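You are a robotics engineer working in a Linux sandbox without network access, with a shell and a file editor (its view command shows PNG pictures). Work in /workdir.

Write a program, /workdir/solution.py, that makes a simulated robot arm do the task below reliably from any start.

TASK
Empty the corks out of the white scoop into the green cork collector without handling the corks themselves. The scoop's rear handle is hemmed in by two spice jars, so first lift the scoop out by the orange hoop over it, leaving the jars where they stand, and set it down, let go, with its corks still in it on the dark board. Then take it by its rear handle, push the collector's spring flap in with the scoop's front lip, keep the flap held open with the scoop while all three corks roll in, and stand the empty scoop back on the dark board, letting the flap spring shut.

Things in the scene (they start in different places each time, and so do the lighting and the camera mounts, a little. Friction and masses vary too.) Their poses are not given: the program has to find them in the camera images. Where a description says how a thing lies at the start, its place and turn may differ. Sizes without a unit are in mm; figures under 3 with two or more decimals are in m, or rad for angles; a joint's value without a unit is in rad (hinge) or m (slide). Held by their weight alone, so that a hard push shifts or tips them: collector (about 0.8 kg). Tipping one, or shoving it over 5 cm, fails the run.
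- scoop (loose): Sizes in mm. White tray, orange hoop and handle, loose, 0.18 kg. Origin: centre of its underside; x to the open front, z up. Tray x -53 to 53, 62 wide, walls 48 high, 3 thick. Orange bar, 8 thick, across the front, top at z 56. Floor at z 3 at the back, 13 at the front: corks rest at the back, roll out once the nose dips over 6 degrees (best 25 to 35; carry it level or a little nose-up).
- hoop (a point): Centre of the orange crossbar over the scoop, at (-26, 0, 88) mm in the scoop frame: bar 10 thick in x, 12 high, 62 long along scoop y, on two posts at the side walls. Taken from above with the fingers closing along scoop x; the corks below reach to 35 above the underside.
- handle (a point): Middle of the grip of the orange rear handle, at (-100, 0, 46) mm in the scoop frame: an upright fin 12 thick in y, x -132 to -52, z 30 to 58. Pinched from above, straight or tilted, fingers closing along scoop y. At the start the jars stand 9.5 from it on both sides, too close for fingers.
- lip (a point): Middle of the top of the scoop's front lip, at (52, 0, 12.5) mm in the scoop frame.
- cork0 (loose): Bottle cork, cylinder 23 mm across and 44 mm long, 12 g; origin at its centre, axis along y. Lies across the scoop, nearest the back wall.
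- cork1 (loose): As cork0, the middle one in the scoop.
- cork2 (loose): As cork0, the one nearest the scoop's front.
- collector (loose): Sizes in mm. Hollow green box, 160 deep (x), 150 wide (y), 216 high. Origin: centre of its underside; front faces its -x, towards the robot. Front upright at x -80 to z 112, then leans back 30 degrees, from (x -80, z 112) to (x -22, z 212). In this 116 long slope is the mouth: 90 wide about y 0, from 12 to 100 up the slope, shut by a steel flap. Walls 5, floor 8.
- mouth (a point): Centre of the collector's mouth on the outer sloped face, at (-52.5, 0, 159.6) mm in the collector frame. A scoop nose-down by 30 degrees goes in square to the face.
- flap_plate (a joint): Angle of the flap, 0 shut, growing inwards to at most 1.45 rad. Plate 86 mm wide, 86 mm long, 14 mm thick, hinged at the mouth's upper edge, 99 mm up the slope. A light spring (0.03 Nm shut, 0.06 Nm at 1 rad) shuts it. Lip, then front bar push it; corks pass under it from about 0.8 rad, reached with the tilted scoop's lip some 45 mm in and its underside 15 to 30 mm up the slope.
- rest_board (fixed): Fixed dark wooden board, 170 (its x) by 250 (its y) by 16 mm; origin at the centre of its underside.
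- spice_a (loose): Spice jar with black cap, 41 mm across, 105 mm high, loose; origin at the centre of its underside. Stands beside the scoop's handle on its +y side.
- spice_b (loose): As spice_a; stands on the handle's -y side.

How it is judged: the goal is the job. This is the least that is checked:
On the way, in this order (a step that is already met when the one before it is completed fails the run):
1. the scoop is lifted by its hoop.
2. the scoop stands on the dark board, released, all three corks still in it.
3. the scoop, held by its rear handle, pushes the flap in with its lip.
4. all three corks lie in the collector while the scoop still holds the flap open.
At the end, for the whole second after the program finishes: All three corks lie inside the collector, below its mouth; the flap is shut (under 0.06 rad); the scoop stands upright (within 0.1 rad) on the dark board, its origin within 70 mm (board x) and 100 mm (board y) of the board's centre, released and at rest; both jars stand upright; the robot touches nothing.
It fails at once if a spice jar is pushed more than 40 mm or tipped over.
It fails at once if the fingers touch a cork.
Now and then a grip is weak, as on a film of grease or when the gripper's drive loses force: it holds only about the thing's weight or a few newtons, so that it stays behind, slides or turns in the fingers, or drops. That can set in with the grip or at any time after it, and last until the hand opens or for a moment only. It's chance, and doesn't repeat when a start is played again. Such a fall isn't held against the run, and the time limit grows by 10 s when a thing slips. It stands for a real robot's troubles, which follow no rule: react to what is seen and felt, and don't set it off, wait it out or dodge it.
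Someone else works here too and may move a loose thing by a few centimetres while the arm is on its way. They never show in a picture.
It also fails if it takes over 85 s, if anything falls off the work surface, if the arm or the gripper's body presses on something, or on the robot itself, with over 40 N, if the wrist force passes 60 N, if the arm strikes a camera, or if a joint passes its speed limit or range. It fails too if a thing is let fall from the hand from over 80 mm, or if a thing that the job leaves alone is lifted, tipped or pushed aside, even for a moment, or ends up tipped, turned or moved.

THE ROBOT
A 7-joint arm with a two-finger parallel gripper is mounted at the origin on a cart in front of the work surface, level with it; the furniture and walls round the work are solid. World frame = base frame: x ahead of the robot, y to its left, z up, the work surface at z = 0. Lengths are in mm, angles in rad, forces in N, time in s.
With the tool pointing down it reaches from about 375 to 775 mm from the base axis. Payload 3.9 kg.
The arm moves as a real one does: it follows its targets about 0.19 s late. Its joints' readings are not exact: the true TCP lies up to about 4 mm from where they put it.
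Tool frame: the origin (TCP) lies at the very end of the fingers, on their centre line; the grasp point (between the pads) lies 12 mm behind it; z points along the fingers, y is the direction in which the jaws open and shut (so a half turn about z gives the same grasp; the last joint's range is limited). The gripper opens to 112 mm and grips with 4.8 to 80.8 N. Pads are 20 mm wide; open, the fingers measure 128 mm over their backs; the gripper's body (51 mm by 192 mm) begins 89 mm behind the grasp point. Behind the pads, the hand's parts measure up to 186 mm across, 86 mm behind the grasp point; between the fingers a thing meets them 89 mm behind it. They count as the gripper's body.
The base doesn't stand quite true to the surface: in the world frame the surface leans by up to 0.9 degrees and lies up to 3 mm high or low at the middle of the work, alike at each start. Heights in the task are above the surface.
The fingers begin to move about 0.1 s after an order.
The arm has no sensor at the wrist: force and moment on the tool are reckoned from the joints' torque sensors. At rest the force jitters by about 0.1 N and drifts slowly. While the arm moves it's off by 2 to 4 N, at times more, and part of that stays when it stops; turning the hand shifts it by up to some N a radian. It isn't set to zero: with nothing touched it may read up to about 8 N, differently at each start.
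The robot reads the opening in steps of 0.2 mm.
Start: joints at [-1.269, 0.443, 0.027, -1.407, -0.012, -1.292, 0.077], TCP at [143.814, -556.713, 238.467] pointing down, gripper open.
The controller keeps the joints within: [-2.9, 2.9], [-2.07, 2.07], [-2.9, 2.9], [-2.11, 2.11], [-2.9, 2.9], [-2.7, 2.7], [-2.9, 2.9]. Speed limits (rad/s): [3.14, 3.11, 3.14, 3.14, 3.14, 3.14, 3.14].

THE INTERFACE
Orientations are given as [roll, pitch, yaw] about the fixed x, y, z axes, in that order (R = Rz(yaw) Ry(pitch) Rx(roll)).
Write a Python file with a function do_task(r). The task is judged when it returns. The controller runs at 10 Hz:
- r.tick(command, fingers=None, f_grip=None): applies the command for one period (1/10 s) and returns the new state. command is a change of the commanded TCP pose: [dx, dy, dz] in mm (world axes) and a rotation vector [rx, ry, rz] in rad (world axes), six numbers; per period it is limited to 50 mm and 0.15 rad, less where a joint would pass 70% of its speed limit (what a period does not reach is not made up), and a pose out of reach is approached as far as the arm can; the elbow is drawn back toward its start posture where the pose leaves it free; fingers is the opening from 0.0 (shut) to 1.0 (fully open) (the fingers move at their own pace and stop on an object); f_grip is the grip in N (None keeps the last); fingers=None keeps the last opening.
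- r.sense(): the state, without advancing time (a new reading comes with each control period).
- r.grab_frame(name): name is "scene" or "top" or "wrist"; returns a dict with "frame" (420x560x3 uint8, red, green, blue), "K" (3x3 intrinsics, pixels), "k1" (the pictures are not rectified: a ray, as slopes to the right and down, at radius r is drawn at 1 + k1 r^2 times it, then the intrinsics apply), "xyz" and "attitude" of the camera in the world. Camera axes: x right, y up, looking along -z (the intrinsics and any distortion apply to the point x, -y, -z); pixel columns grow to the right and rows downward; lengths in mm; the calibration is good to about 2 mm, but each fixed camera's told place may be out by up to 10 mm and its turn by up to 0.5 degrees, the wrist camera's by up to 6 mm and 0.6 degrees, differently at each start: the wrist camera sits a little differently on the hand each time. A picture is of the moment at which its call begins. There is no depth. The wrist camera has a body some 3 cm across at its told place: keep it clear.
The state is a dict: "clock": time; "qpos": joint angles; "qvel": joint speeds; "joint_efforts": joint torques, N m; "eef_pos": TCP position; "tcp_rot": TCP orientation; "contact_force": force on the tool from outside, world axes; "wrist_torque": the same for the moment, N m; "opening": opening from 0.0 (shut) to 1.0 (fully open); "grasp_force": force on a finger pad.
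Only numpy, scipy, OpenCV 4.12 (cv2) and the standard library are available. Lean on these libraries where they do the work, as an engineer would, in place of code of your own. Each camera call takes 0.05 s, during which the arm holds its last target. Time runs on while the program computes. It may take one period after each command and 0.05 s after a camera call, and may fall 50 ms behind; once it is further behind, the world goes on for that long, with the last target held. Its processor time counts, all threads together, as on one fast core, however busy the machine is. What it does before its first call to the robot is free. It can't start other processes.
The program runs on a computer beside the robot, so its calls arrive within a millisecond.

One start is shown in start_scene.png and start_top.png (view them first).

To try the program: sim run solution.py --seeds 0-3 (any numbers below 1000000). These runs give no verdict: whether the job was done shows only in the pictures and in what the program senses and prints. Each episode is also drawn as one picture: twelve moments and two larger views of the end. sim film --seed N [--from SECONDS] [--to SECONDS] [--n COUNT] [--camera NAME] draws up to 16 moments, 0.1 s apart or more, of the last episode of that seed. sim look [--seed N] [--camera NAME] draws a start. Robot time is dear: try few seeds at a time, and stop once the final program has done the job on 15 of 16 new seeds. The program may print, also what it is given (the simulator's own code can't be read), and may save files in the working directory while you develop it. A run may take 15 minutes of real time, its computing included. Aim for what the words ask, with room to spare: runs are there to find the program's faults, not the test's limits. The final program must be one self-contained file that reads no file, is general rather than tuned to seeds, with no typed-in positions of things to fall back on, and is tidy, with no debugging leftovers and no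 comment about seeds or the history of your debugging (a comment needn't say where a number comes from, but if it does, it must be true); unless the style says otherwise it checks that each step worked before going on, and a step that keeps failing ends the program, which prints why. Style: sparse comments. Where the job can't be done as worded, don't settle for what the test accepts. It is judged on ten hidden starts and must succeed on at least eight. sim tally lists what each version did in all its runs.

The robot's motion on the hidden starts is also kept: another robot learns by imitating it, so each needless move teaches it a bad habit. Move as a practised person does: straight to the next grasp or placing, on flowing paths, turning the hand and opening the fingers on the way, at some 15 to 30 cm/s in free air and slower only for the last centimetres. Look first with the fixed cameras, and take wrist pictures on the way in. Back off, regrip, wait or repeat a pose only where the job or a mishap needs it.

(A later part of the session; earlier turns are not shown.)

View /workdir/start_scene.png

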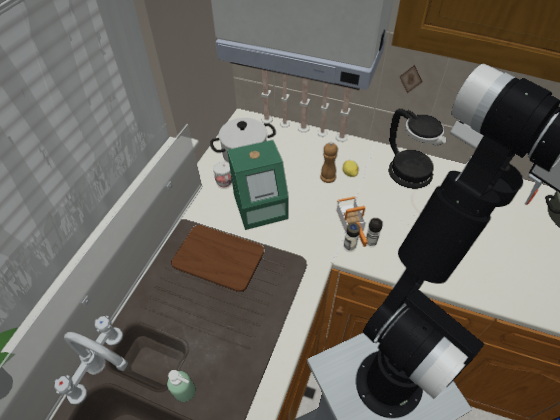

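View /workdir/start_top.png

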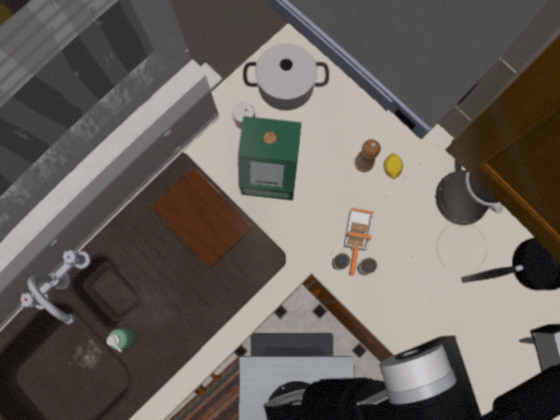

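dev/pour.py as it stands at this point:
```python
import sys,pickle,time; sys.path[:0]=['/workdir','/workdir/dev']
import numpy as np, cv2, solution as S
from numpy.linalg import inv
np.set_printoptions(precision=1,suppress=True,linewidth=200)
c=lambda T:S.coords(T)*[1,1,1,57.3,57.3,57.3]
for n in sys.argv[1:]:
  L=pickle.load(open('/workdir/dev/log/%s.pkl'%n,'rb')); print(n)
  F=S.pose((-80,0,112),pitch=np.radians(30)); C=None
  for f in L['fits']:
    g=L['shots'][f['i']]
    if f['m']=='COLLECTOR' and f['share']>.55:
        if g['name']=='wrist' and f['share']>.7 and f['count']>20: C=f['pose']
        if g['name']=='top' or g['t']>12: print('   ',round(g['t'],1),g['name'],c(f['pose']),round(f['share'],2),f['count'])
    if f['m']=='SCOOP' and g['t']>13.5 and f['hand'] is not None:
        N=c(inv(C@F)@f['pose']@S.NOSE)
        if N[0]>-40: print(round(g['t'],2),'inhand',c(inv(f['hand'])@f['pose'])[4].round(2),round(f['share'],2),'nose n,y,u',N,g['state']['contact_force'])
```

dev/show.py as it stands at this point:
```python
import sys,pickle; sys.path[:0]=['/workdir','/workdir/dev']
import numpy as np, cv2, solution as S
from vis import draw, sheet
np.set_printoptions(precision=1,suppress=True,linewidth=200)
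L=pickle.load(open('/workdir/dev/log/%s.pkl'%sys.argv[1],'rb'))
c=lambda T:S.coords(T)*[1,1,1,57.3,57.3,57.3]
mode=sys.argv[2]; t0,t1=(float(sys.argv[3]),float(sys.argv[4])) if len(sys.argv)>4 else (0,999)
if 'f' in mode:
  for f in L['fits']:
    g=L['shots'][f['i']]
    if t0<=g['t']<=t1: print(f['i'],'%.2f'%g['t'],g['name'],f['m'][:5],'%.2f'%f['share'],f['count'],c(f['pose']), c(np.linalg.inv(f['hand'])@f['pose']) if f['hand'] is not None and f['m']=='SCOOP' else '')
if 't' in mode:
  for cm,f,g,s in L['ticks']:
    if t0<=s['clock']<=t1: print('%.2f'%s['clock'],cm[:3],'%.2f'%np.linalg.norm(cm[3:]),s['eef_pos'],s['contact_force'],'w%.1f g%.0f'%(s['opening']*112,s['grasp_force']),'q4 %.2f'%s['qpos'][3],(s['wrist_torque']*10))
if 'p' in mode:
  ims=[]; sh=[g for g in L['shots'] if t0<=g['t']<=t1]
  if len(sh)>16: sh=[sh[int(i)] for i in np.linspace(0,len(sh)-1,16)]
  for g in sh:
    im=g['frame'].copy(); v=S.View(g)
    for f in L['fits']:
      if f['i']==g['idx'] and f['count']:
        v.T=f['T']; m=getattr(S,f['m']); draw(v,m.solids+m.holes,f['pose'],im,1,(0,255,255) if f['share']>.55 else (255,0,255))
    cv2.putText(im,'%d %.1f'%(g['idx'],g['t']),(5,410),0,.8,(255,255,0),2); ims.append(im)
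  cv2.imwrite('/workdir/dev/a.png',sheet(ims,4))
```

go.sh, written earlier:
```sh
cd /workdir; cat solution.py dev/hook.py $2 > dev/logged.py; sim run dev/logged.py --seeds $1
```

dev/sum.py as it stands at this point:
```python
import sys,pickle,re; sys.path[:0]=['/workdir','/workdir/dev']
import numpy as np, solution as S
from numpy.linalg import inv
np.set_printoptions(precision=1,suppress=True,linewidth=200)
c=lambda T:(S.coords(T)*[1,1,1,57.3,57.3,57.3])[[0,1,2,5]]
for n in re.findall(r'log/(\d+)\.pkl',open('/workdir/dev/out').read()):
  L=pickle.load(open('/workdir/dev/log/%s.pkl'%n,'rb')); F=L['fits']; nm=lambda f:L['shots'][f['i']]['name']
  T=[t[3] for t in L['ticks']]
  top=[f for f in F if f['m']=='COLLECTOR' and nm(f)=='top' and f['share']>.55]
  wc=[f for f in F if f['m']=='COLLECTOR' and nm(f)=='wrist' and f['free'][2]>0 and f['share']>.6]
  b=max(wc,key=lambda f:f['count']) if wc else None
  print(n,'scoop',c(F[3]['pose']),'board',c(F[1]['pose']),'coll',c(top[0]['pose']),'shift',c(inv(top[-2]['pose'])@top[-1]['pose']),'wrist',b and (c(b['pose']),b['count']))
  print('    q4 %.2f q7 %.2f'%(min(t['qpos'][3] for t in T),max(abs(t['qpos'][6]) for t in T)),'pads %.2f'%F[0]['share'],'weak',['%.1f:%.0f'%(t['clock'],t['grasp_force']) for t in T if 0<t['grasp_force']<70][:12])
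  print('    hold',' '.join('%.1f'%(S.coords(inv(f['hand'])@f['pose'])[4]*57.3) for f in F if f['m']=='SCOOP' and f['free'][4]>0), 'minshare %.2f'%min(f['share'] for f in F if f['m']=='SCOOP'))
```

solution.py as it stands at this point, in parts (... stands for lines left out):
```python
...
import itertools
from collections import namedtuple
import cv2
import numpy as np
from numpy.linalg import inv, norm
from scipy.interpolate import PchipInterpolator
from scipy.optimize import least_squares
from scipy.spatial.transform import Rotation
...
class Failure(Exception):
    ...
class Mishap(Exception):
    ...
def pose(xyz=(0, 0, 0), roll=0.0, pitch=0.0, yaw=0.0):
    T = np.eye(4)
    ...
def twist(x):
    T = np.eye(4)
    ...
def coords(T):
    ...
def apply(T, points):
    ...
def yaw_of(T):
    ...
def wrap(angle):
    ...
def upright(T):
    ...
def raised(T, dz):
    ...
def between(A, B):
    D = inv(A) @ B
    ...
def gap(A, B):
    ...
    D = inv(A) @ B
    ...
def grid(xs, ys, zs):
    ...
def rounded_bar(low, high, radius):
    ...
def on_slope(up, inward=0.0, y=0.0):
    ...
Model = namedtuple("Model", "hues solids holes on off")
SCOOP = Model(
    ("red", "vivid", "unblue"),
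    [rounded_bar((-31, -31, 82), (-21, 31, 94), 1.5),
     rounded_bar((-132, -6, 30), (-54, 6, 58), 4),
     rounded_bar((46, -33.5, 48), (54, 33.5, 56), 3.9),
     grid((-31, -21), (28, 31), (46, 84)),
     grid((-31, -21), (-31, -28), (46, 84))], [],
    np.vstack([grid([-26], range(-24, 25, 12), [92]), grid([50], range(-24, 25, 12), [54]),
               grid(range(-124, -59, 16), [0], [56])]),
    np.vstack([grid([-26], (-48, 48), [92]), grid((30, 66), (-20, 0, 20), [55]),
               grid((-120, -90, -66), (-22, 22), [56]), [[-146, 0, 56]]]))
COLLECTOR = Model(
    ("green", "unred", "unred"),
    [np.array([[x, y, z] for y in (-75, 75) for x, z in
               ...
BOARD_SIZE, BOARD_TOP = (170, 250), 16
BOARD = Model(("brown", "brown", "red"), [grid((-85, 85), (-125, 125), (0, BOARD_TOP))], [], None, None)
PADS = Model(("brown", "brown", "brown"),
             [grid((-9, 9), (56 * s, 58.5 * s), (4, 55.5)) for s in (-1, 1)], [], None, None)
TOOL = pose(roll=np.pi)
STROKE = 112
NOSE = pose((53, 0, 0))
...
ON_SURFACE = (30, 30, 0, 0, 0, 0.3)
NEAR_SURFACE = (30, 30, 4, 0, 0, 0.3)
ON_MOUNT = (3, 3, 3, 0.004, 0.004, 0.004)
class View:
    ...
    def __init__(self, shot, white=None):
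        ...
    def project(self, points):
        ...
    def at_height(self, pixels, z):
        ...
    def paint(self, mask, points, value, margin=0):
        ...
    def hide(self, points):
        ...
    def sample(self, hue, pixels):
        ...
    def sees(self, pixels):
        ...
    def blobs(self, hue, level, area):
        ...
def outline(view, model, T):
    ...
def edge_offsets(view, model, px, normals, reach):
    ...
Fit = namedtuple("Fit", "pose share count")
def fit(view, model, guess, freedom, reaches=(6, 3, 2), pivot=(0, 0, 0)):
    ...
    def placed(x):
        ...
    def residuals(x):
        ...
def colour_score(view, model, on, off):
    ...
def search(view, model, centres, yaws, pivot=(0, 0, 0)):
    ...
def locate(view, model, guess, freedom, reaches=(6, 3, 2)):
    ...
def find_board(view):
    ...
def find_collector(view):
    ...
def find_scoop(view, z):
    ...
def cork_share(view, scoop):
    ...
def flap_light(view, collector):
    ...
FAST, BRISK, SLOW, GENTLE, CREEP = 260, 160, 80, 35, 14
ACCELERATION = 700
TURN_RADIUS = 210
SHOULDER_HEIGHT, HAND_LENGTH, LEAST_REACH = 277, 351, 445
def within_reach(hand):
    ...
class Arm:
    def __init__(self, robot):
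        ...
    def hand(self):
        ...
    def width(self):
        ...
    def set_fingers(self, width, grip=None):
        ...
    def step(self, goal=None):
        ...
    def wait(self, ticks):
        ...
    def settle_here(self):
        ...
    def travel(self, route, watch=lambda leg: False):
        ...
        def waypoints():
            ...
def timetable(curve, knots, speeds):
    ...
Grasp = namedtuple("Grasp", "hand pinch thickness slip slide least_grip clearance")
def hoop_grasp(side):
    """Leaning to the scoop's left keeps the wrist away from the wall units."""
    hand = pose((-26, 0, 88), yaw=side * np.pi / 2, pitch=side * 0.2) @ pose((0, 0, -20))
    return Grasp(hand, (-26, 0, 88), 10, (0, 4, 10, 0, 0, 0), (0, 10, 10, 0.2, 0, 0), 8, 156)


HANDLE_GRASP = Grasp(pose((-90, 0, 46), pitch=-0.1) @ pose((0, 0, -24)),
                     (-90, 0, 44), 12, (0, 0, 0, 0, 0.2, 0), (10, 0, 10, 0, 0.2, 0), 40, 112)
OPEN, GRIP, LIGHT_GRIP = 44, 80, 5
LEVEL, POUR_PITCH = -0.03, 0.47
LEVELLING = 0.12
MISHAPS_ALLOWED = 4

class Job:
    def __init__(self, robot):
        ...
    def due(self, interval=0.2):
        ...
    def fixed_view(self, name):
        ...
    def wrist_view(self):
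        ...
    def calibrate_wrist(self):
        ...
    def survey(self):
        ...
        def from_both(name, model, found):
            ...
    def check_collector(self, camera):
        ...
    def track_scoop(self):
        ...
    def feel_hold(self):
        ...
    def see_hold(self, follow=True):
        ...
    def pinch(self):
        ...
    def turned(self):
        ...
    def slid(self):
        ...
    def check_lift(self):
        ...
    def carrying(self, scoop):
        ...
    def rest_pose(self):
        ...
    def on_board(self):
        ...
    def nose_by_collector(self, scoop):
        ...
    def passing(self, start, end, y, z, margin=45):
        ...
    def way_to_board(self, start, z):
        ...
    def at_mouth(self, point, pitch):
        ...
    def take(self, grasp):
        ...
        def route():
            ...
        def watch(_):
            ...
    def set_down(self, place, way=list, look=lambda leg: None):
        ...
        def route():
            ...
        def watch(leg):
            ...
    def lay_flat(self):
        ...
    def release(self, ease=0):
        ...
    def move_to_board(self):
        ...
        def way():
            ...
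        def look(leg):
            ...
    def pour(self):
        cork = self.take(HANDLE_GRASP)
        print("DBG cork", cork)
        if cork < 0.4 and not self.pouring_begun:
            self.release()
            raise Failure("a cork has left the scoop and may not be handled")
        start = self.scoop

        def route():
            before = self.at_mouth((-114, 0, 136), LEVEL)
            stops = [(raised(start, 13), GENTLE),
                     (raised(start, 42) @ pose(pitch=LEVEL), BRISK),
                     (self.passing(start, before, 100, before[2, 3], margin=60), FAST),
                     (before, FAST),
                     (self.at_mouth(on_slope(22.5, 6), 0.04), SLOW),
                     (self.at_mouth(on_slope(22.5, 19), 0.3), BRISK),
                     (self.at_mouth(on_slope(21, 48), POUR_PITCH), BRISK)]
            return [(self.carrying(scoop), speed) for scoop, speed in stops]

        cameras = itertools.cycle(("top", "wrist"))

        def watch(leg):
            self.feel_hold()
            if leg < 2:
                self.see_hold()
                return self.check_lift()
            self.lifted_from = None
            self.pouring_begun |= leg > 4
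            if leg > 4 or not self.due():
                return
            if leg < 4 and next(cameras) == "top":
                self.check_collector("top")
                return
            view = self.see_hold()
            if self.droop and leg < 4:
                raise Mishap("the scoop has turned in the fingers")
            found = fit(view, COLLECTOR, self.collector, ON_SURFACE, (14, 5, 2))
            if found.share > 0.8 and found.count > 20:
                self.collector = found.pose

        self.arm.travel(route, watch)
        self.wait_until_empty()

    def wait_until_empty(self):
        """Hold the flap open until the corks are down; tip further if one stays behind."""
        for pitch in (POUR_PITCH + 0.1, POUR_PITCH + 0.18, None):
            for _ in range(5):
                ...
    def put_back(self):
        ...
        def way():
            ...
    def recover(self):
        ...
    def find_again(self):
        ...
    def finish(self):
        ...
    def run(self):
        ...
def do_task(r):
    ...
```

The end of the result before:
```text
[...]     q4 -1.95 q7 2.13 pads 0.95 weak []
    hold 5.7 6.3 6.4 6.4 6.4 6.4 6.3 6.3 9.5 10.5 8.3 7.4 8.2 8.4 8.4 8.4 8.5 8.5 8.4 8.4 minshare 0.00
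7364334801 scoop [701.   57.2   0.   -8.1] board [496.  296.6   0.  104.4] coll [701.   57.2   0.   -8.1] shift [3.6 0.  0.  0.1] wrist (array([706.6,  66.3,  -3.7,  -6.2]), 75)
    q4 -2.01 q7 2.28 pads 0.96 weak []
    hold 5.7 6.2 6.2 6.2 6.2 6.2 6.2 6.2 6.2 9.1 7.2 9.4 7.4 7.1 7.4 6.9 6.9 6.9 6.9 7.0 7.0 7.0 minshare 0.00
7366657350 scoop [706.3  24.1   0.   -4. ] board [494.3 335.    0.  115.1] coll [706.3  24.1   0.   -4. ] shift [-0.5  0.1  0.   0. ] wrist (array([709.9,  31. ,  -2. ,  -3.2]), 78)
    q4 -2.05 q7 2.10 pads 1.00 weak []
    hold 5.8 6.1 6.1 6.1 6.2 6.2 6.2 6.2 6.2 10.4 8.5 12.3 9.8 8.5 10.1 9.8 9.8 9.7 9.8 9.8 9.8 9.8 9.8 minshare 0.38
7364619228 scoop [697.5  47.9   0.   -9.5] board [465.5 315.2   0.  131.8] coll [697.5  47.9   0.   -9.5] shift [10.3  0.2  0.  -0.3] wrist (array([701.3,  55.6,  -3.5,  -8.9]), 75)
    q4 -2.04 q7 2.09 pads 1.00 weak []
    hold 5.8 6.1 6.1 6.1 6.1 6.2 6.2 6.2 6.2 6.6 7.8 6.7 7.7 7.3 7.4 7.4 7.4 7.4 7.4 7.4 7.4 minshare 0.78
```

```bash
cd /workdir; sed -i "s/c(F\[3\]\['pose'\])/c(F[5]['pose'])/" dev/sum.py; python3 dev/pour.py 7364619228 7365107336; python3 dev/show.py 7365107336 f 11.5 18 | grep SCOOP;  python3 dev/show.py 7366657350 fp 14.5 18.5| grep SCOOP
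```

View /workdir/dev/a.png

```text
7364619228
    0.1 top [697.5  47.9   0.    0.    0.   -9.5] 0.84 77
    11.7 top [697.6  48.    0.    0.    0.   -9.5] 0.87 80
    12.8 top [697.6  47.8   0.    0.    0.   -9.4] 0.83 76
    13.3 top [697.7  48.1   0.    0.    0.   -9.5] 0.86 79
    13.6 wrist [703.8  51.9  -3.5   0.    0.   -8.2] 0.93 28
    13.8 top [697.7  47.9   0.    0.    0.   -9.4] 0.85 78
    14.1 wrist [710.9  45.7  -3.5   0.    0.   -8.1] 1.0 12
14.3 inhand 6.21 0.85 nose n,y,u [-38.6   3.6   8.3  -0.2 -31.6   0.5] [-1.9 -1.9 -1.9]
    14.3 wrist [701.3  53.9  -3.5   0.    0.   -8.5] 1.0 25
14.55 inhand 6.2 0.87 nose n,y,u [-17.5  -5.3  16.3  -0.1 -30.5  -0. ] [-3.1 -0.4 -3.7]
    14.6 wrist [700.6  53.8  -3.5   0.    0.   -8.8] 1.0 29
15.8 inhand 6.62 0.85 nose n,y,u [46.8  1.1 19.1  0.3 -3.   0.1] [-2.9  1.2 -0.2]
16.45 inhand 7.76 0.85 nose n,y,u [47.1 -0.1 18.   0.  -1.6  0. ] [-2.7  0.5 -1.5]
16.7 inhand 6.7 0.9 nose n,y,u [46.9 -0.8 18.7 -0.1 -2.5 -0. ] [ 1.6  0.  -0.5]
16.95 inhand 7.67 0.86 nose n,y,u [27.7 -3.3 18.7 -0.1 -3.3 -0.1] [-1.2 -2.8 -1.9]
17.2 inhand 7.34 0.86 nose n,y,u [-3.6 -2.6 20.9 -0.3 -7.9 -0.1] [ 0.  -1.6 -0.3]
17.45 inhand 7.35 0.85 nose n,y,u [-33.9   3.3  15.5  -0.  -13.   -0.1] [-0.5 -2.3 -2.1]
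    20.8 top [707.9  46.5   0.    0.    0.   -9.7] 0.86 80
7365107336
    0.2 top [702.5 108.2   0.    0.    0.  -14.9] 0.68 63
    11.6 top [702.5 108.1   0.    0.    0.  -14.8] 0.68 63
    11.6 top [702.4 108.    0.    0.    0.  -14.8] 0.67 62
    12.7 top [702.5 108.2   0.    0.    0.  -15. ] 0.73 67
    13.0 wrist [717.5 110.6  -3.2   0.    0.  -13.2] 1.0 21
    13.2 top [702.5 108.1   0.    0.    0.  -14.9] 0.68 63
    13.2 top [702.5 108.    0.    0.    0.  -15. ] 0.68 63
    13.5 wrist [724.2 102.1  -3.2   0.    0.  -13.1] 0.93 13
    13.7 wrist [714.5 112.6  -3.2   0.    0.  -13.6] 1.0 22
13.96 inhand 6.3 0.85 nose n,y,u [-22.1  -3.9  15.3  -0.2 -30.9   0.3] [ 1.5 -1.3 -1.7]
    14.0 wrist [714.2 112.6  -3.2   0.    0.  -13.5] 1.0 30
15.31 inhand 9.48 0.69 nose n,y,u [45.8 -1.1 13.   0.1 -0.2 -0.2] [ 0.9 -2.3 -3. ]
15.96 inhand 10.53 0.67 nose n,y,u [44.7  0.4 11.9  0.1  1.   0.1] [ 0.2 -1.  -1.7]
15.96 inhand 8.33 0.9 nose n,y,u [47.8  0.4 17.2  0.1 -1.2  0.1] [ 0.2 -1.  -1.7]
16.21 inhand 7.38 0.88 nose n,y,u [48.1 -0.5 17.9 -0.  -2.  -0. ] [ 3.8 -2.  -1.2]
16.46 inhand 8.16 0.93 nose n,y,u [30.5 -4.2 17.6 -0.2 -3.  -0.3] [ 1.4 -0.8 -3.9]
16.71 inhand 8.37 0.9 nose n,y,u [-2.  -2.9 18.2 -0.3 -7.  -0.2] [ 1.1 -2.1 -4.2]
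16.96 inhand 8.42 0.9 nose n,y,u [-32.4   2.1  12.5  -0.1 -12.   -0.3] [ 0.3 -1.8 -2.9]
19.86 inhand 8.5 0.84 nose n,y,u [ -34.7  175.1 -123.8  -17.9  -24.5   38. ] [0.8 0.4 0.5]
    19.9 top [705.2 107.5   0.    0.    0.  -14.6] 0.72 66
36 11.86 wrist SCOOP 0.85 51 [538.6 303.8  19.5   0.    0.   21.3] [ 87.1   0.9 -30.8   0.2   5.7   0.6]
37 12.01 wrist SCOOP 0.83 50 [539.1 304.   19.6   0.    0.   21.2] [ 87.1   0.9 -30.8   0.2   5.7   0.6]
38 12.16 wrist SCOOP 0.78 47 [539.4 304.9  19.9   0.1   0.5  21.2] [ 86.5   0.9 -31.7   0.2   6.3   0.6]
39 12.31 wrist SCOOP 0.78 47 [537.6 303.6  20.3   0.    0.9  21.2] [ 86.5   0.9 -31.8   0.2   6.4   0.6]
40 12.46 wrist SCOOP 0.82 49 [537.9 303.3  27.5  -0.    0.5  21.2] [ 86.5   0.9 -31.8   0.2   6.4   0.6]
42 12.96 wrist SCOOP 0.78 47 [538.2 282.6  96.7  -0.1  -1.5  16.7] [ 86.4   0.9 -31.8   0.2   6.4   0.6]
44 13.46 wrist SCOOP 0.80 48 [546.6 185.  132.1   0.   -1.8  -5.7] [ 86.4   0.9 -31.8   0.2   6.4   0.6]
45 13.71 wrist SCOOP 0.85 51 [556.  156.  136.4   0.3  -2.  -12. ] [ 86.5   0.9 -31.7   0.2   6.3   0.6]
46 13.96 wrist SCOOP 0.85 51 [573.1 142.6 132.3  -0.   -0.9 -13.4] [ 86.5   0.9 -31.7   0.2   6.3   0.6]
47 15.31 wrist SCOOP 0.69 42 [636.3 130.4 123.6   0.   29.8 -13.7] [ 83.4   0.8 -36.3   0.2   9.5   0.6]
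48 15.96 wrist SCOOP 0.67 41 [635.7 131.9 124.    0.1  31.  -13.5] [ 82.3   0.8 -37.8   0.2  10.5   0.6]
48 15.96 wrist SCOOP 0.90 53 [639.9 130.9 125.3   0.1  28.8 -13.5] [ 86.    0.9 -35.1   0.2   8.3   0.6]
49 16.21 wrist SCOOP 0.88 50 [640.  130.  125.1  -0.   28.  -13.6] [ 86.9   0.9 -33.7   0.2   7.4   0.6]
50 16.46 wrist SCOOP 0.93 55 [623.7 130.3 132.8  -0.4  27.  -13.8] [ 86.1   0.9 -34.9   0.2   8.2   0.6]
51 16.71 wrist SCOOP 0.90 53 [595.5 138.4 146.3  -0.4  23.  -13.8] [ 85.9   0.9 -35.2   0.2   8.4   0.6]
52 16.96 wrist SCOOP 0.90 53 [566.7 150.5 152.2  -0.3  18.  -13.8] [ 85.9   0.9 -35.3   0.2   8.4   0.6]
53 17.21 wrist SCOOP 0.90 53 [552.5 174.6 154.9  -0.3   9.7  -9.8] [ 85.9   0.9 -35.3   0.2   8.4   0.6]
54 17.46 wrist SCOOP 0.90 53 [545.4 217.5 145.2  -0.1   1.6   0.5] [ 85.8   0.9 -35.3   0.2   8.5   0.6]
55 17.71 wrist SCOOP 0.88 52 [543.8 259.1 120.4   0.   -1.3  10.6] [ 85.8   0.9 -35.4   0.2   8.5   0.6]
56 17.96 wrist SCOOP 0.88 52 [542.2 291.5  72.9  -0.   -0.6  17.6] [ 85.8   0.9 -35.3   0.2   8.4   0.6]
49 14.61 wrist SCOOP 0.86 51 [551.4  37.6 134.2   0.   -1.6  -3.1] [ 86.9   0.6 -31.5   0.2   6.2   0.4]
50 14.86 wrist SCOOP 0.85 50 [569.8  34.1 132.1  -0.1  -0.4  -3.6] [ 86.9   0.6 -31.5   0.2   6.2   0.4]
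51 16.11 wrist SCOOP 0.56 35 [627.1  36.2 123.    0.3  30.8  -3.1] [ 82.7   0.6 -37.6   0.2  10.4   0.4]
51 16.11 wrist SCOOP 0.93 54 [630.9  36.  123.9   0.3  28.9  -3.1] [ 86.    0.7 -35.5   0.2   8.5   0.4]
52 16.76 wrist SCOOP 0.38 30 [626.2  34.7 123.3   0.   32.9  -3.3] [ 80.7   0.6 -40.3   0.2  12.3   0.4]
52 16.76 wrist SCOOP 0.90 56 [630.9  34.4 124.    0.   30.4  -3.3] [ 84.9   0.7 -37.9   0.2   9.8   0.4]
53 17.01 wrist SCOOP 0.88 52 [631.4  34.1 123.8  -0.   29.2  -3.3] [ 86.2   0.7 -36.1   0.2   8.5   0.4]
54 17.26 wrist SCOOP 0.89 55 [614.8  31.4 132.6  -0.3  28.4  -3.5] [ 84.6   0.7 -38.3   0.2  10.1   0.4]
55 17.51 wrist SCOOP 0.89 55 [588.9  33.6 148.1  -0.3  23.1  -3.5] [ 84.9   0.7 -37.9   0.2   9.8   0.4]
56 17.76 wrist SCOOP 0.85 53 [559.6  39.  154.8  -0.3  17.9  -3.5] [ 84.9   0.7 -37.9   0.2   9.8   0.4]
57 18.01 wrist SCOOP 0.82 51 [543.1  60.3 155.9  -0.2  10.   -2.1] [ 84.9   0.7 -37.9   0.2   9.7   0.4]
58 18.26 wrist SCOOP 0.87 54 [534.7 105.6 145.2  -0.2   1.5   2.5] [ 84.9   0.7 -37.9   0.2   9.8   0.4]
```

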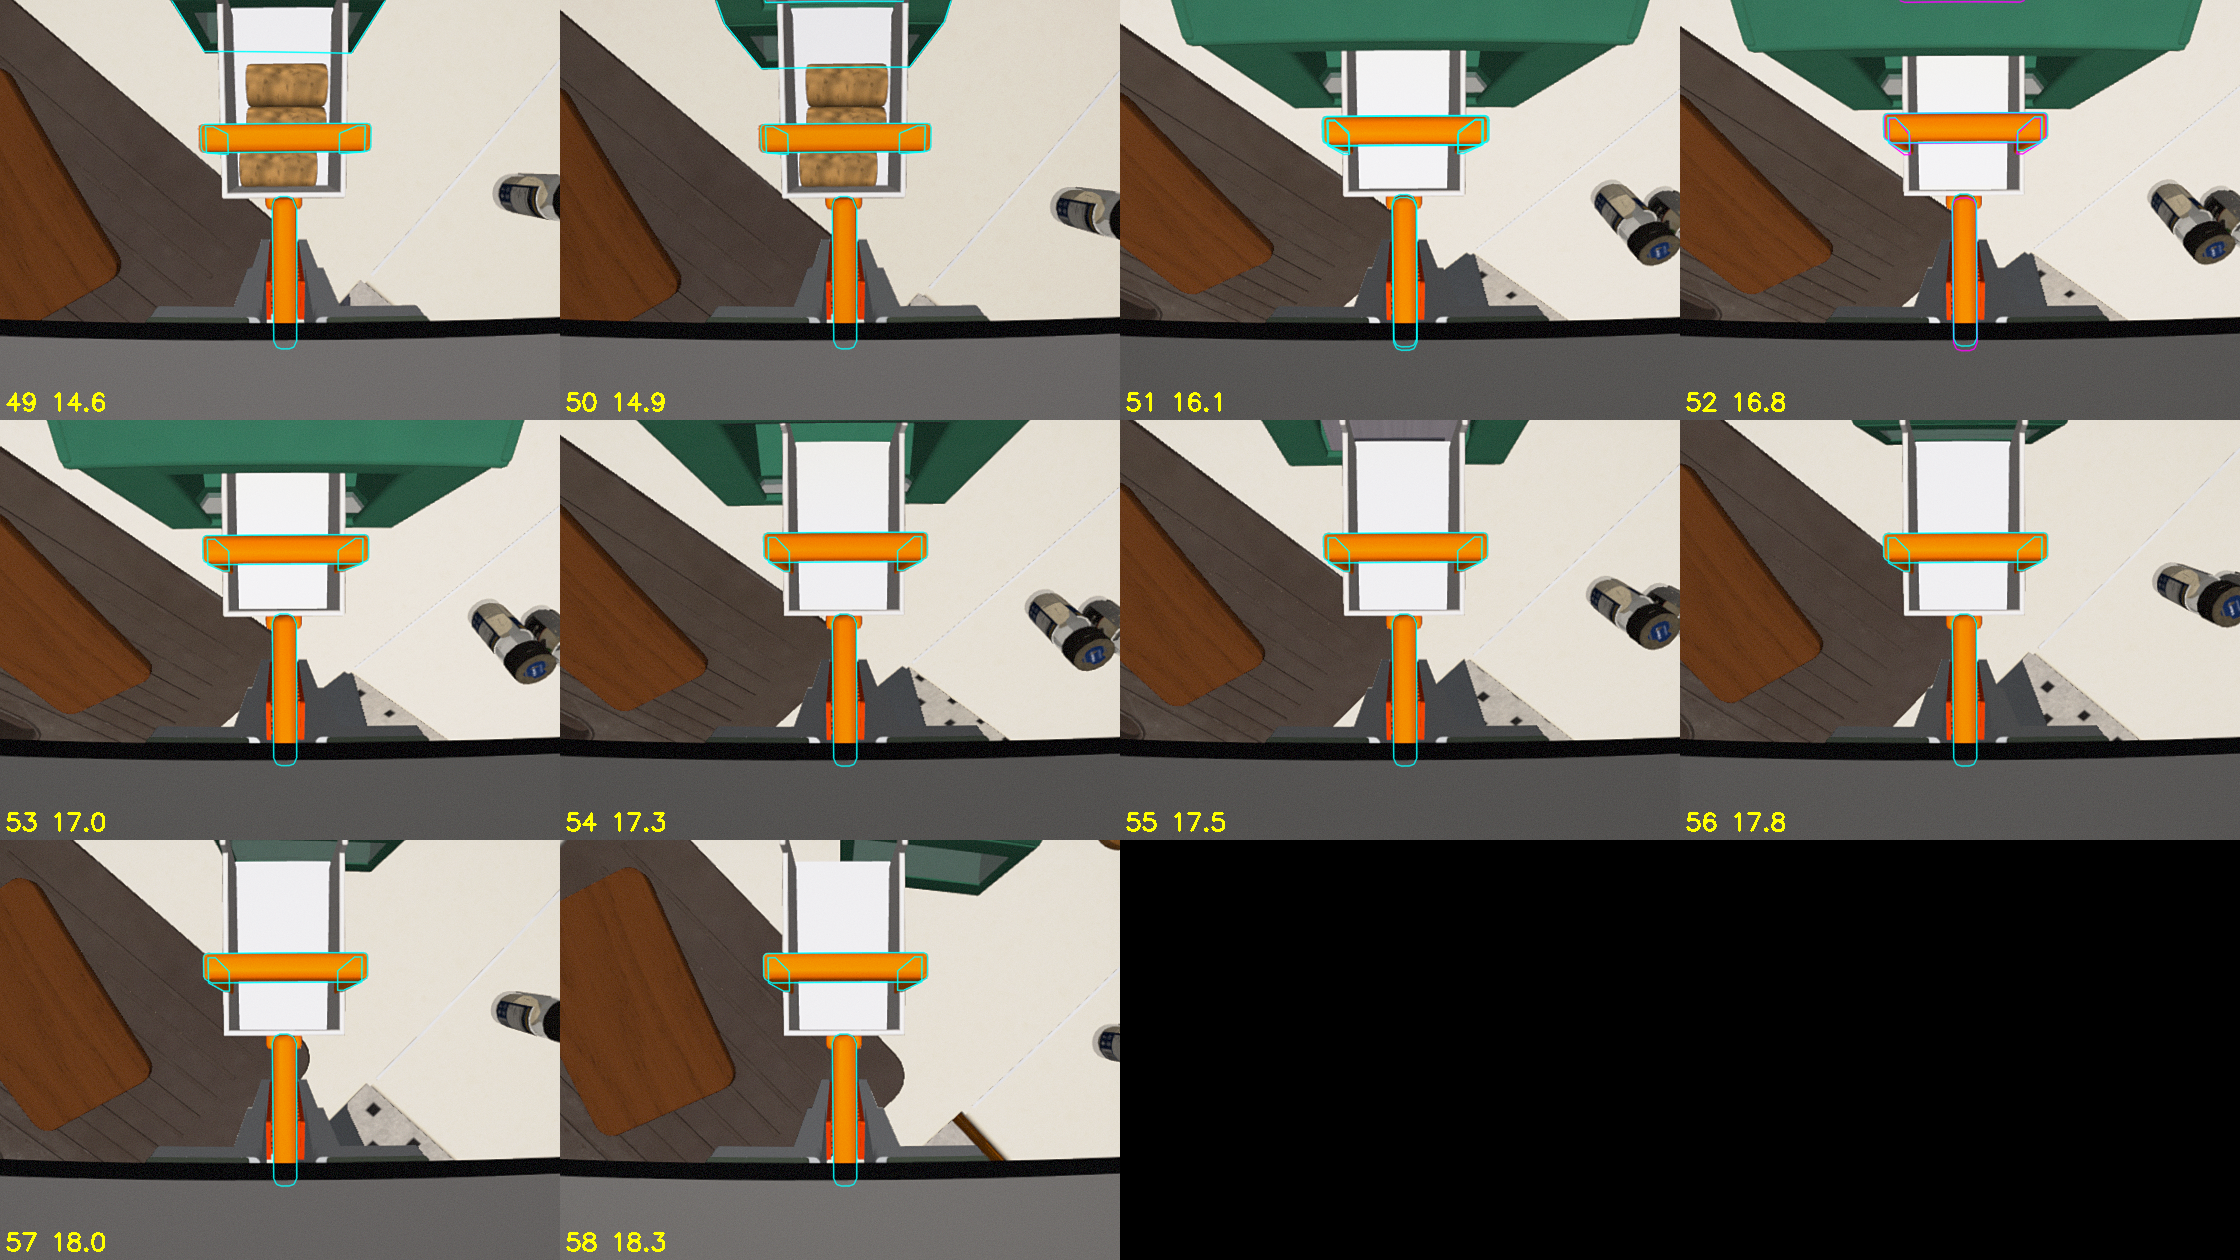

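```bash
cd /workdir; python3 - <<'E'
s=open('solution.py').read()
def rep(a,b):
    global s
    assert s.count(a)==1,a
    s=s.replace(a,b)
rep('(-90, 0, 44), 12','(-92, 0, 28), 12')
rep('on_slope(22.5, 19), 0.3), BRISK','on_slope(21.5, 18), 0.32), BRISK')
rep('on_slope(21, 48), POUR_PITCH), BRISK','on_slope(20.5, 48), POUR_PITCH), SLOW')
rep('''            self.pouring_begun |= leg > 4
            if leg > 4 or not self.due():
                return
''','''            self.pouring_begun |= leg > 4
            if not self.due():
                return
            if leg > 4:
                return follow_collector(self.see_hold(follow=False))
''')
rep('''            if found.share > 0.8 and found.count > 20:
                self.collector = found.pose
''','''            if found.share > 0.8 and found.count > 20:
                self.collector = found.pose
            unpushed = self.collector

        def follow_collector(view):
            """The flap's spring can slide the collector back a little."""
            found = fit(view, COLLECTOR._replace(holes=[]), self.collector, (10, 0, 0, 0, 0, 0), (14, 5, 2))
            if found.share > 0.8 and 3 < (inv(unpushed) @ found.pose)[0, 3] < 18:
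                self.collector = found.pose
''')
rep('''        cameras = itertools.cycle(("top", "wrist"))

        def watch(leg):
''','''        cameras = itertools.cycle(("top", "wrist"))
        unpushed = self.collector

        def watch(leg):
            nonlocal unpushed
''')
open('solution.py','w').write(s)
E
sed -i 's/-90,0,44/-92,0,28/' dev/pour2.py; sh dev/go.sh 7 dev/dense.py | tee dev/out; python3 dev/sum.py; python3 dev/pour2.py $(grep -o '[0-9]*\.pkl' dev/out | cut -d. -f1)
```

View /workdir/dev/a.png

```text
seed 7: stopped at 14.77 s: the program stopped with an error, or used up its computing time (14.77 s, 0.12 s of it while the program computed)
  peaks (forces smoothed over 0.04 s; joint_speed as a share of its limit): {'wrist_N': 23.53, 'joint_speed': 0.49}
  printed:
    Traceback (most recent call last):
      File "/workdir/dev/logged.py", line 939, in do_task
        try: _do(_Rec(r))
             ~~~^^^^^^^^^
      File "/workdir/dev/logged.py", line 910, in do_task
        Job(r).run()
        ~~~~~~~~~~^^
      File "/workdir/dev/logged.py", line 899, in run
        self.pour()
        ~~~~~~~~~^^
      File "/workdir/dev/logged.py", line 810, in pour
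        self.arm.travel(route, watch)
        ~~~~~~~~~~~~~~~^^^^^^^^^^^^^^
      File "/workdir/dev/logged.py", line 421, in travel
        if watch(min(np.searchsorted(knots, place) - 1, len(knots) - 2)):
           ~~~~~^^^^^^^^^^^^^^^^^^^^^^^^^^^^^^^^^^^^^^^^^^^^^^^^^^^^^^^^
      File "/workdir/dev/logged.py", line 792, in watch
        return follow_collector(self.see_hold(follow=False))
      File "/workdir/dev/logged.py", line 806, in follow_collector
        found = fit(view, COLLECTOR._replace(holes=[]), self.collector, (10, 0, 0, 0, 0, 0), (14, 5, 2))
      File "/workdir/dev/logged.py", line 920, in fit
        nm=[k for k in ('SCOOP','COLLECTOR','BOARD','PADS') if globals()[k] is model][0]
           ~~~~~~~~~~~~~~~~~~~~~~~~~~~~~~~~~~~~~~~~~~~~~~~~~~~~~~~~~~~~~~~~~~~~~~~~~~^^^
    IndexError: list index out of range
    8.6 DBG board z 2.356801806085077 2.977445099894936
    11.7 DBG cork 0.613600254210359
    /workdir/dev/log/7443229683.pkl
seed 7 drawn, picture: /workdir/pics/film_26_7.png
1 run
7443229683 scoop [ 496.3 -208.8    0.   -32. ] board [465.5 315.3   0.  131.7] coll [697.7  47.9   0.   -9.5] shift [-0.  -0.1  0.  -0.1] wrist (array([701.6,  55.8,  -4. ,  -8.5]), 75)
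    q4 -2.02 q7 2.09 pads 1.00 weak []
    hold 5.8 6.0 6.0 6.0 6.0 6.0 6.0 6.0 6.0 6.0 minshare 0.76
[700.4  53.7  -4.    0.    0.   -9.1]
14.32 6.04 nose [-7.8 -3.8 20. ] -29.8 bar [-36.2  63.6] coll [0.1 0.1 2.2 0.4] 1.0 [-3.1 -1.8 -3.1]
14.37 6.04 nose [-5.2 -2.9 20.7] -29.4 bar [-33.4  64.5] coll [0.  0.1 2.3 0.5] 1.0 [-1.5 -0.8 -1.9]
14.52 5.98 nose [ 2.5 -1.3 22.8] -28.4 bar [-24.9  67.1] coll [-0.2  0.   2.2  0.6] 1.0 [-3.5 -1.9 -3. ]
14.67 6.02 nose [ 8.5 -0.6 24. ] -25.9 bar [-17.   69.4] coll [-0.4  0.   2.3  0.6] 0.94 [-2.1 -1.7 -2.8]
14.72 5.99 nose [ 9.6 -0.7 23.9] -24.6 bar [-14.7  69.9] coll [-0.5  0.1  2.5  0.6] 0.91 [-1.2 -0.9 -0.9]
```

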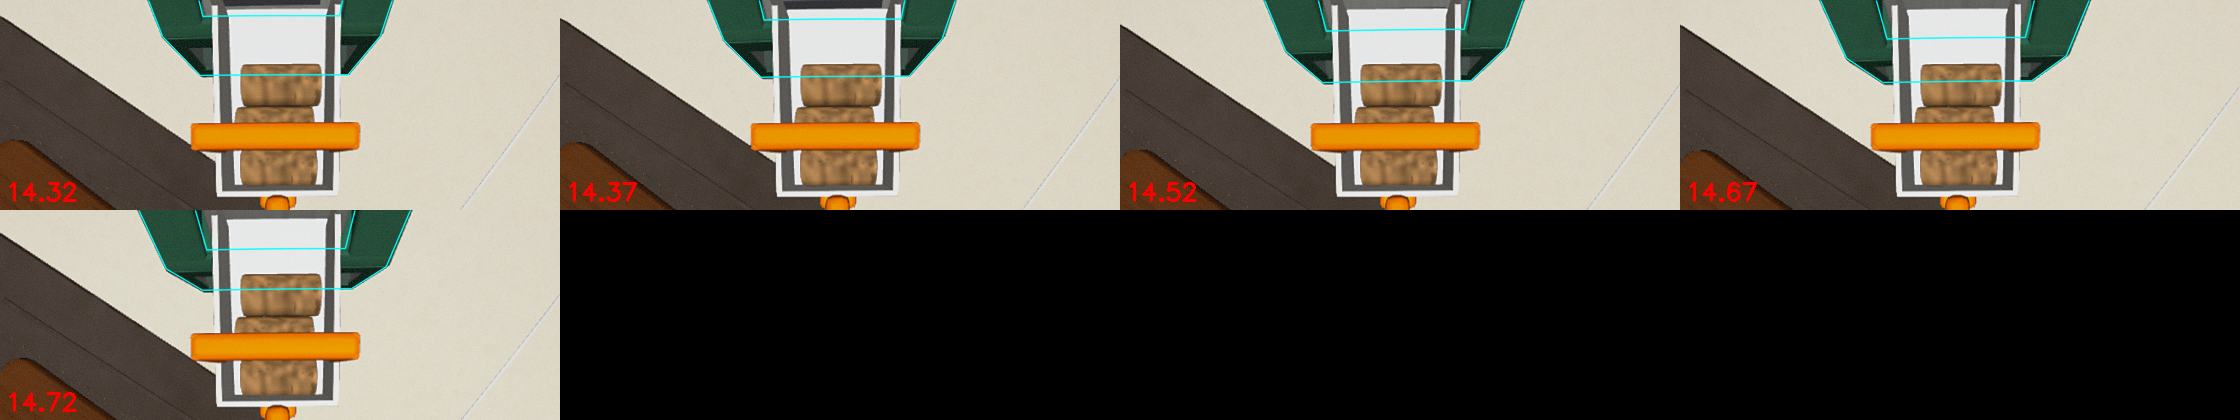

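```bash
cd /workdir; sed -i 's/globals()\[k\] is model/globals()[k].solids is model.solids/' dev/hook.py; sh dev/go.sh 7 dev/dense.py | tee dev/out; python3 dev/sum.py; python3 dev/pour2.py $(grep -o '[0-9]*\.pkl' dev/out | cut -d. -f1)
```

View /workdir/dev/a.png

```text
seed 7: stopped at 21.57 s: the program stopped with an error, or used up its computing time (21.57 s, 0.12 s of it while the program computed)
  peaks (forces smoothed over 0.04 s; joint_speed as a share of its limit): {'wrist_N': 21.99, 'joint_speed': 0.49}
  printed:
    Traceback (most recent call last):
      File "/workdir/dev/logged.py", line 941, in do_task
        n='/workdir/dev/log/%d.pkl'%(_tm.time_ns()//1000%10**10); _print(n); _pk.dump(_LOG,open(n,'wb'))
                                                                             ~~~~~~~~^^^^^^^^^^^^^^^^^^^
    OSError: [Errno 27] File too large
    8.6 DBG board z 2.4754672483895144 2.797046559788626
    11.7 DBG cork 0.6171638219811773
    21.5 DBG end 0.0
    21.6 DBG flap 1.0013254378781296
    21.6 done: the scoop is emptied and back on the board
    /workdir/dev/log/7510017768.pkl
seed 7 drawn, picture: /workdir/pics/film_27_7.png
1 run
Traceback (most recent call last):
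  File "/workdir/dev/sum.py", line 7, in <module>
    L=pickle.load(open('/workdir/dev/log/%s.pkl'%n,'rb')); F=L['fits']; nm=lambda f:L['shots'][f['i']]['name']
_pickle.UnpicklingError: pickle data was truncated
Traceback (most recent call last):
  File "/workdir/dev/pour2.py", line 7, in <module>
    L=pickle.load(open('/workdir/dev/log/%s.pkl'%sys.argv[1],'rb'))
_pickle.UnpicklingError: pickle data was truncated
```

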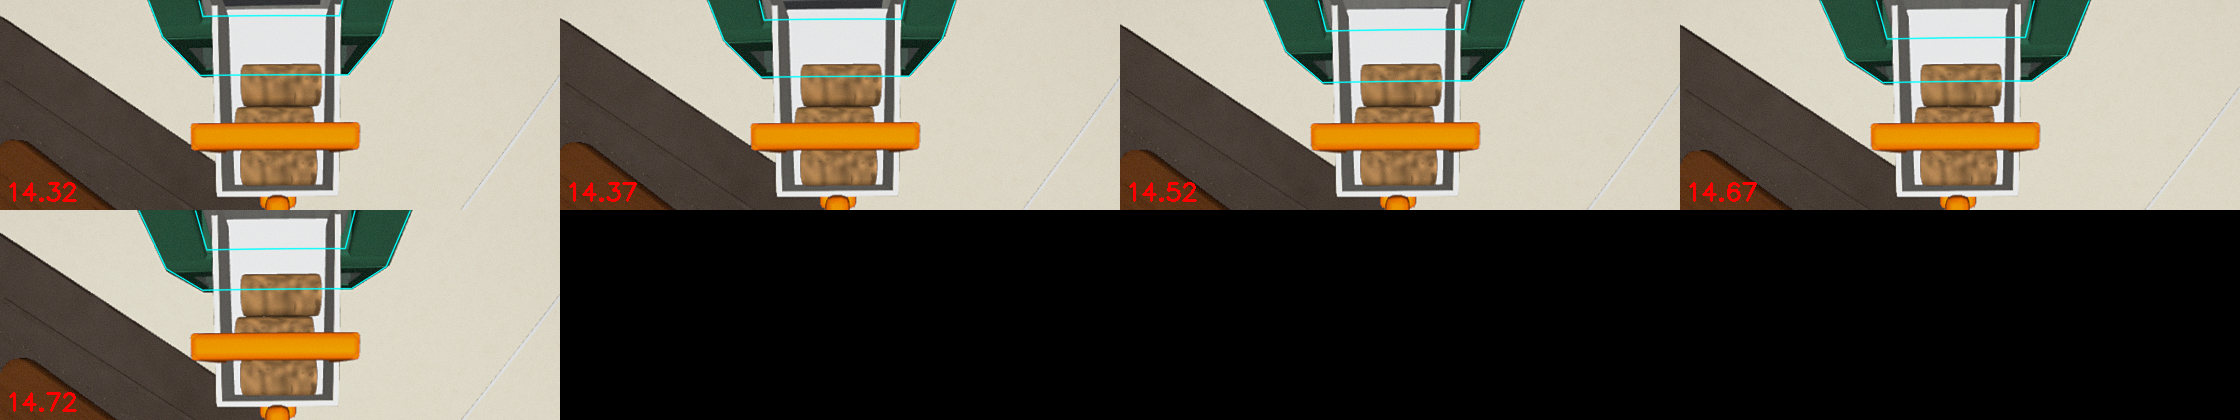

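```bash
cd /workdir; rm dev/log/*; python3 - <<'E'
h=open('dev/hook.py').read()
h=h.replace("_print(n); _pk","_print(n)\n        for g in _LOG['shots']: g['frame']=cv2.imencode('.jpg',g['frame'],[cv2.IMWRITE_JPEG_QUALITY,97,cv2.IMWRITE_JPEG_SAMPLING_FACTOR,cv2.IMWRITE_JPEG_SAMPLING_FACTOR_444])[1]\n        _pk")
open('dev/hook.py','w').write(h)
for f in ('show','pour2'):
    s=open(f'dev/{f}.py').read()
    s=s.replace("'rb'))\n","'rb'))\nfor g in L['shots']: g['frame']=cv2.imdecode(g['frame'],1)\n",1); open(f'dev/{f}.py','w').write(s)
base='''
_t=_Rec.tick; _F=dict(n=0,closed=False,k=0,on=False)
def _tick(s,c,f=None,g=None):
    cl=f is not None and f<0.01
    if cl and not _F['closed']: _F['n']+=1; _F['k']=0
    if not cl: _F['on']=False
    _F['closed']=cl; _F['k']+=1; n,k=_F['n'],_F['k']; p=s.r.sense()['eef_pos']; fake=False
    %s
    st=dict(_t(s,c,f,g))
    if fake and st['grasp_force']>1: st['grasp_force']=80.
    return st
_Rec.tick=_tick
'''
for k,v in dict(A="if cl and n==2: g=4.8; fake=True",
 B="if cl and n==1 and k>5 and p[2]<100: f=11.5/112; fake=True",
 C="if cl and n==1 and p[1]>60 and not _F['on']: _F['on']=k\n    if cl and n==1 and _F['on'] and k<_F['on']+4: f=13/112",
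 D="if cl and n==2 and p[2]>185: _F['on']=True\n    if cl and n==2 and _F['on']: g=10; fake=True").items():
    open(f'dev/f{k}.py','w').write(base%v)
E
for k in A B; do sh dev/go.sh 8 dev/f$k.py; done | tee dev/out; python3 dev/sum.py
```

```text
seed 8: stopped at 17.52 s: the program stopped with an error, or used up its computing time (17.52 s, 0.37 s of it while the program computed)
  peaks (forces smoothed over 0.04 s; joint_speed as a share of its limit): {'wrist_N': 16.94, 'joint_speed': 0.46}
  printed:
    Traceback (most recent call last):
      File "/workdir/dev/logged.py", line 939, in do_task
        try: _do(_Rec(r))
             ~~~^^^^^^^^^
      File "/workdir/dev/logged.py", line 910, in do_task
        Job(r).run()
        ~~~~~~~~~~^^
      File "/workdir/dev/logged.py", line 899, in run
        self.pour()
        ~~~~~~~~~^^
      File "/workdir/dev/logged.py", line 760, in pour
        cork = self.take(HANDLE_GRASP)
      File "/workdir/dev/logged.py", line 656, in take
        self.arm.travel(route, watch)
        ~~~~~~~~~~~~~~~^^^^^^^^^^^^^^
      File "/workdir/dev/logged.py", line 408, in travel
        way = waypoints()
      File "/workdir/dev/logged.py", line 403, in waypoints
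        way = np.array([start] + [coords(T) for T, _ in route()])
                                                        ~~~~~^^
      File "/workdir/dev/logged.py", line 639, in route
        return last[here[2, 3] < hand[2, 3] + 35:]
               ~~~~^^^^^^^^^^^^^^^^^^^^^^^^^^^^^^^
    TypeError: slice indices must be integers or None or have an __index__ method
    8.4 DBG board z 2.785780783763845 3.137681083064038
    11.5 DBG cork 0.6172562830158476
    12.1 mishap: the grip gives way
    /workdir/dev/log/7577226545.pkl
seed 8 drawn, picture: /workdir/pics/film_28_8.png
1 run
seed 8: stopped at 5.37 s: the program stopped with an error, or used up its computing time (5.37 s, 0.12 s of it while the program computed)
  peaks (forces smoothed over 0.04 s; joint_speed as a share of its limit): {'wrist_N': 6.3, 'joint_speed': 0.38}
  printed:
    Traceback (most recent call last):
      File "/workdir/dev/logged.py", line 939, in do_task
        try: _do(_Rec(r))
             ~~~^^^^^^^^^
      File "/workdir/dev/logged.py", line 910, in do_task
        Job(r).run()
        ~~~~~~~~~~^^
      File "/workdir/dev/logged.py", line 897, in run
        self.move_to_board()
        ~~~~~~~~~~~~~~~~~~^^
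      File "/workdir/dev/logged.py", line 730, in move_to_board
        self.take(hoop_grasp(-1 if -1.0 < turn < 2.2 else 1))
        ~~~~~~~~~^^^^^^^^^^^^^^^^^^^^^^^^^^^^^^^^^^^^^^^^^^^^
      File "/workdir/dev/logged.py", line 656, in take
        self.arm.travel(route, watch)
        ~~~~~~~~~~~~~~~^^^^^^^^^^^^^^
      File "/workdir/dev/logged.py", line 408, in travel
        way = waypoints()
      File "/workdir/dev/logged.py", line 403, in waypoints
        way = np.array([start] + [coords(T) for T, _ in route()])
                                                        ~~~~~^^
      File "/workdir/dev/logged.py", line 639, in route
        return last[here[2, 3] < hand[2, 3] + 35:]
               ~~~~^^^^^^^^^^^^^^^^^^^^^^^^^^^^^^^
    TypeError: slice indices must be integers or None or have an __index__ method
    4.4 mishap: the grip gives way
    4.8 mishap: the scoop has left the fingers
    /workdir/dev/log/7590528939.pkl
seed 8 drawn, picture: /workdir/pics/film_29_8.png
1 run
7577226545 scoop [ 452.7 -214.9    0.   -36.8] board [543.9 291.4   0.  115.8] coll [710.6  87.5   0.   10.1] shift [ 0.  -0.   0.  -0.1] wrist (array([713.9, 102.3,  -6.9,  11.2]), 91)
    q4 -1.98 q7 2.16 pads 1.00 weak ['11.5:5', '11.6:5', '11.8:5', '11.9:5', '12.1:5', '12.2:5', '12.3:5', '12.5:5', '12.6:5', '12.7:5', '12.8:5', '12.9:5']
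    hold 5.7 6.2 6.4 8.8 15.6 17.6 17.6 minshare 0.00
Traceback (most recent call last):
  File "/workdir/dev/sum.py", line 12, in <module>
    print(n,'scoop',c(F[5]['pose']),'board',c(F[1]['pose']),'coll',c(top[0]['pose']),'shift',c(inv(top[-2]['pose'])@top[-1]['pose']),'wrist',b and (c(b['pose']),b['count']))
                                                                                                   ~~~^^^^
IndexError: list index out of range
```

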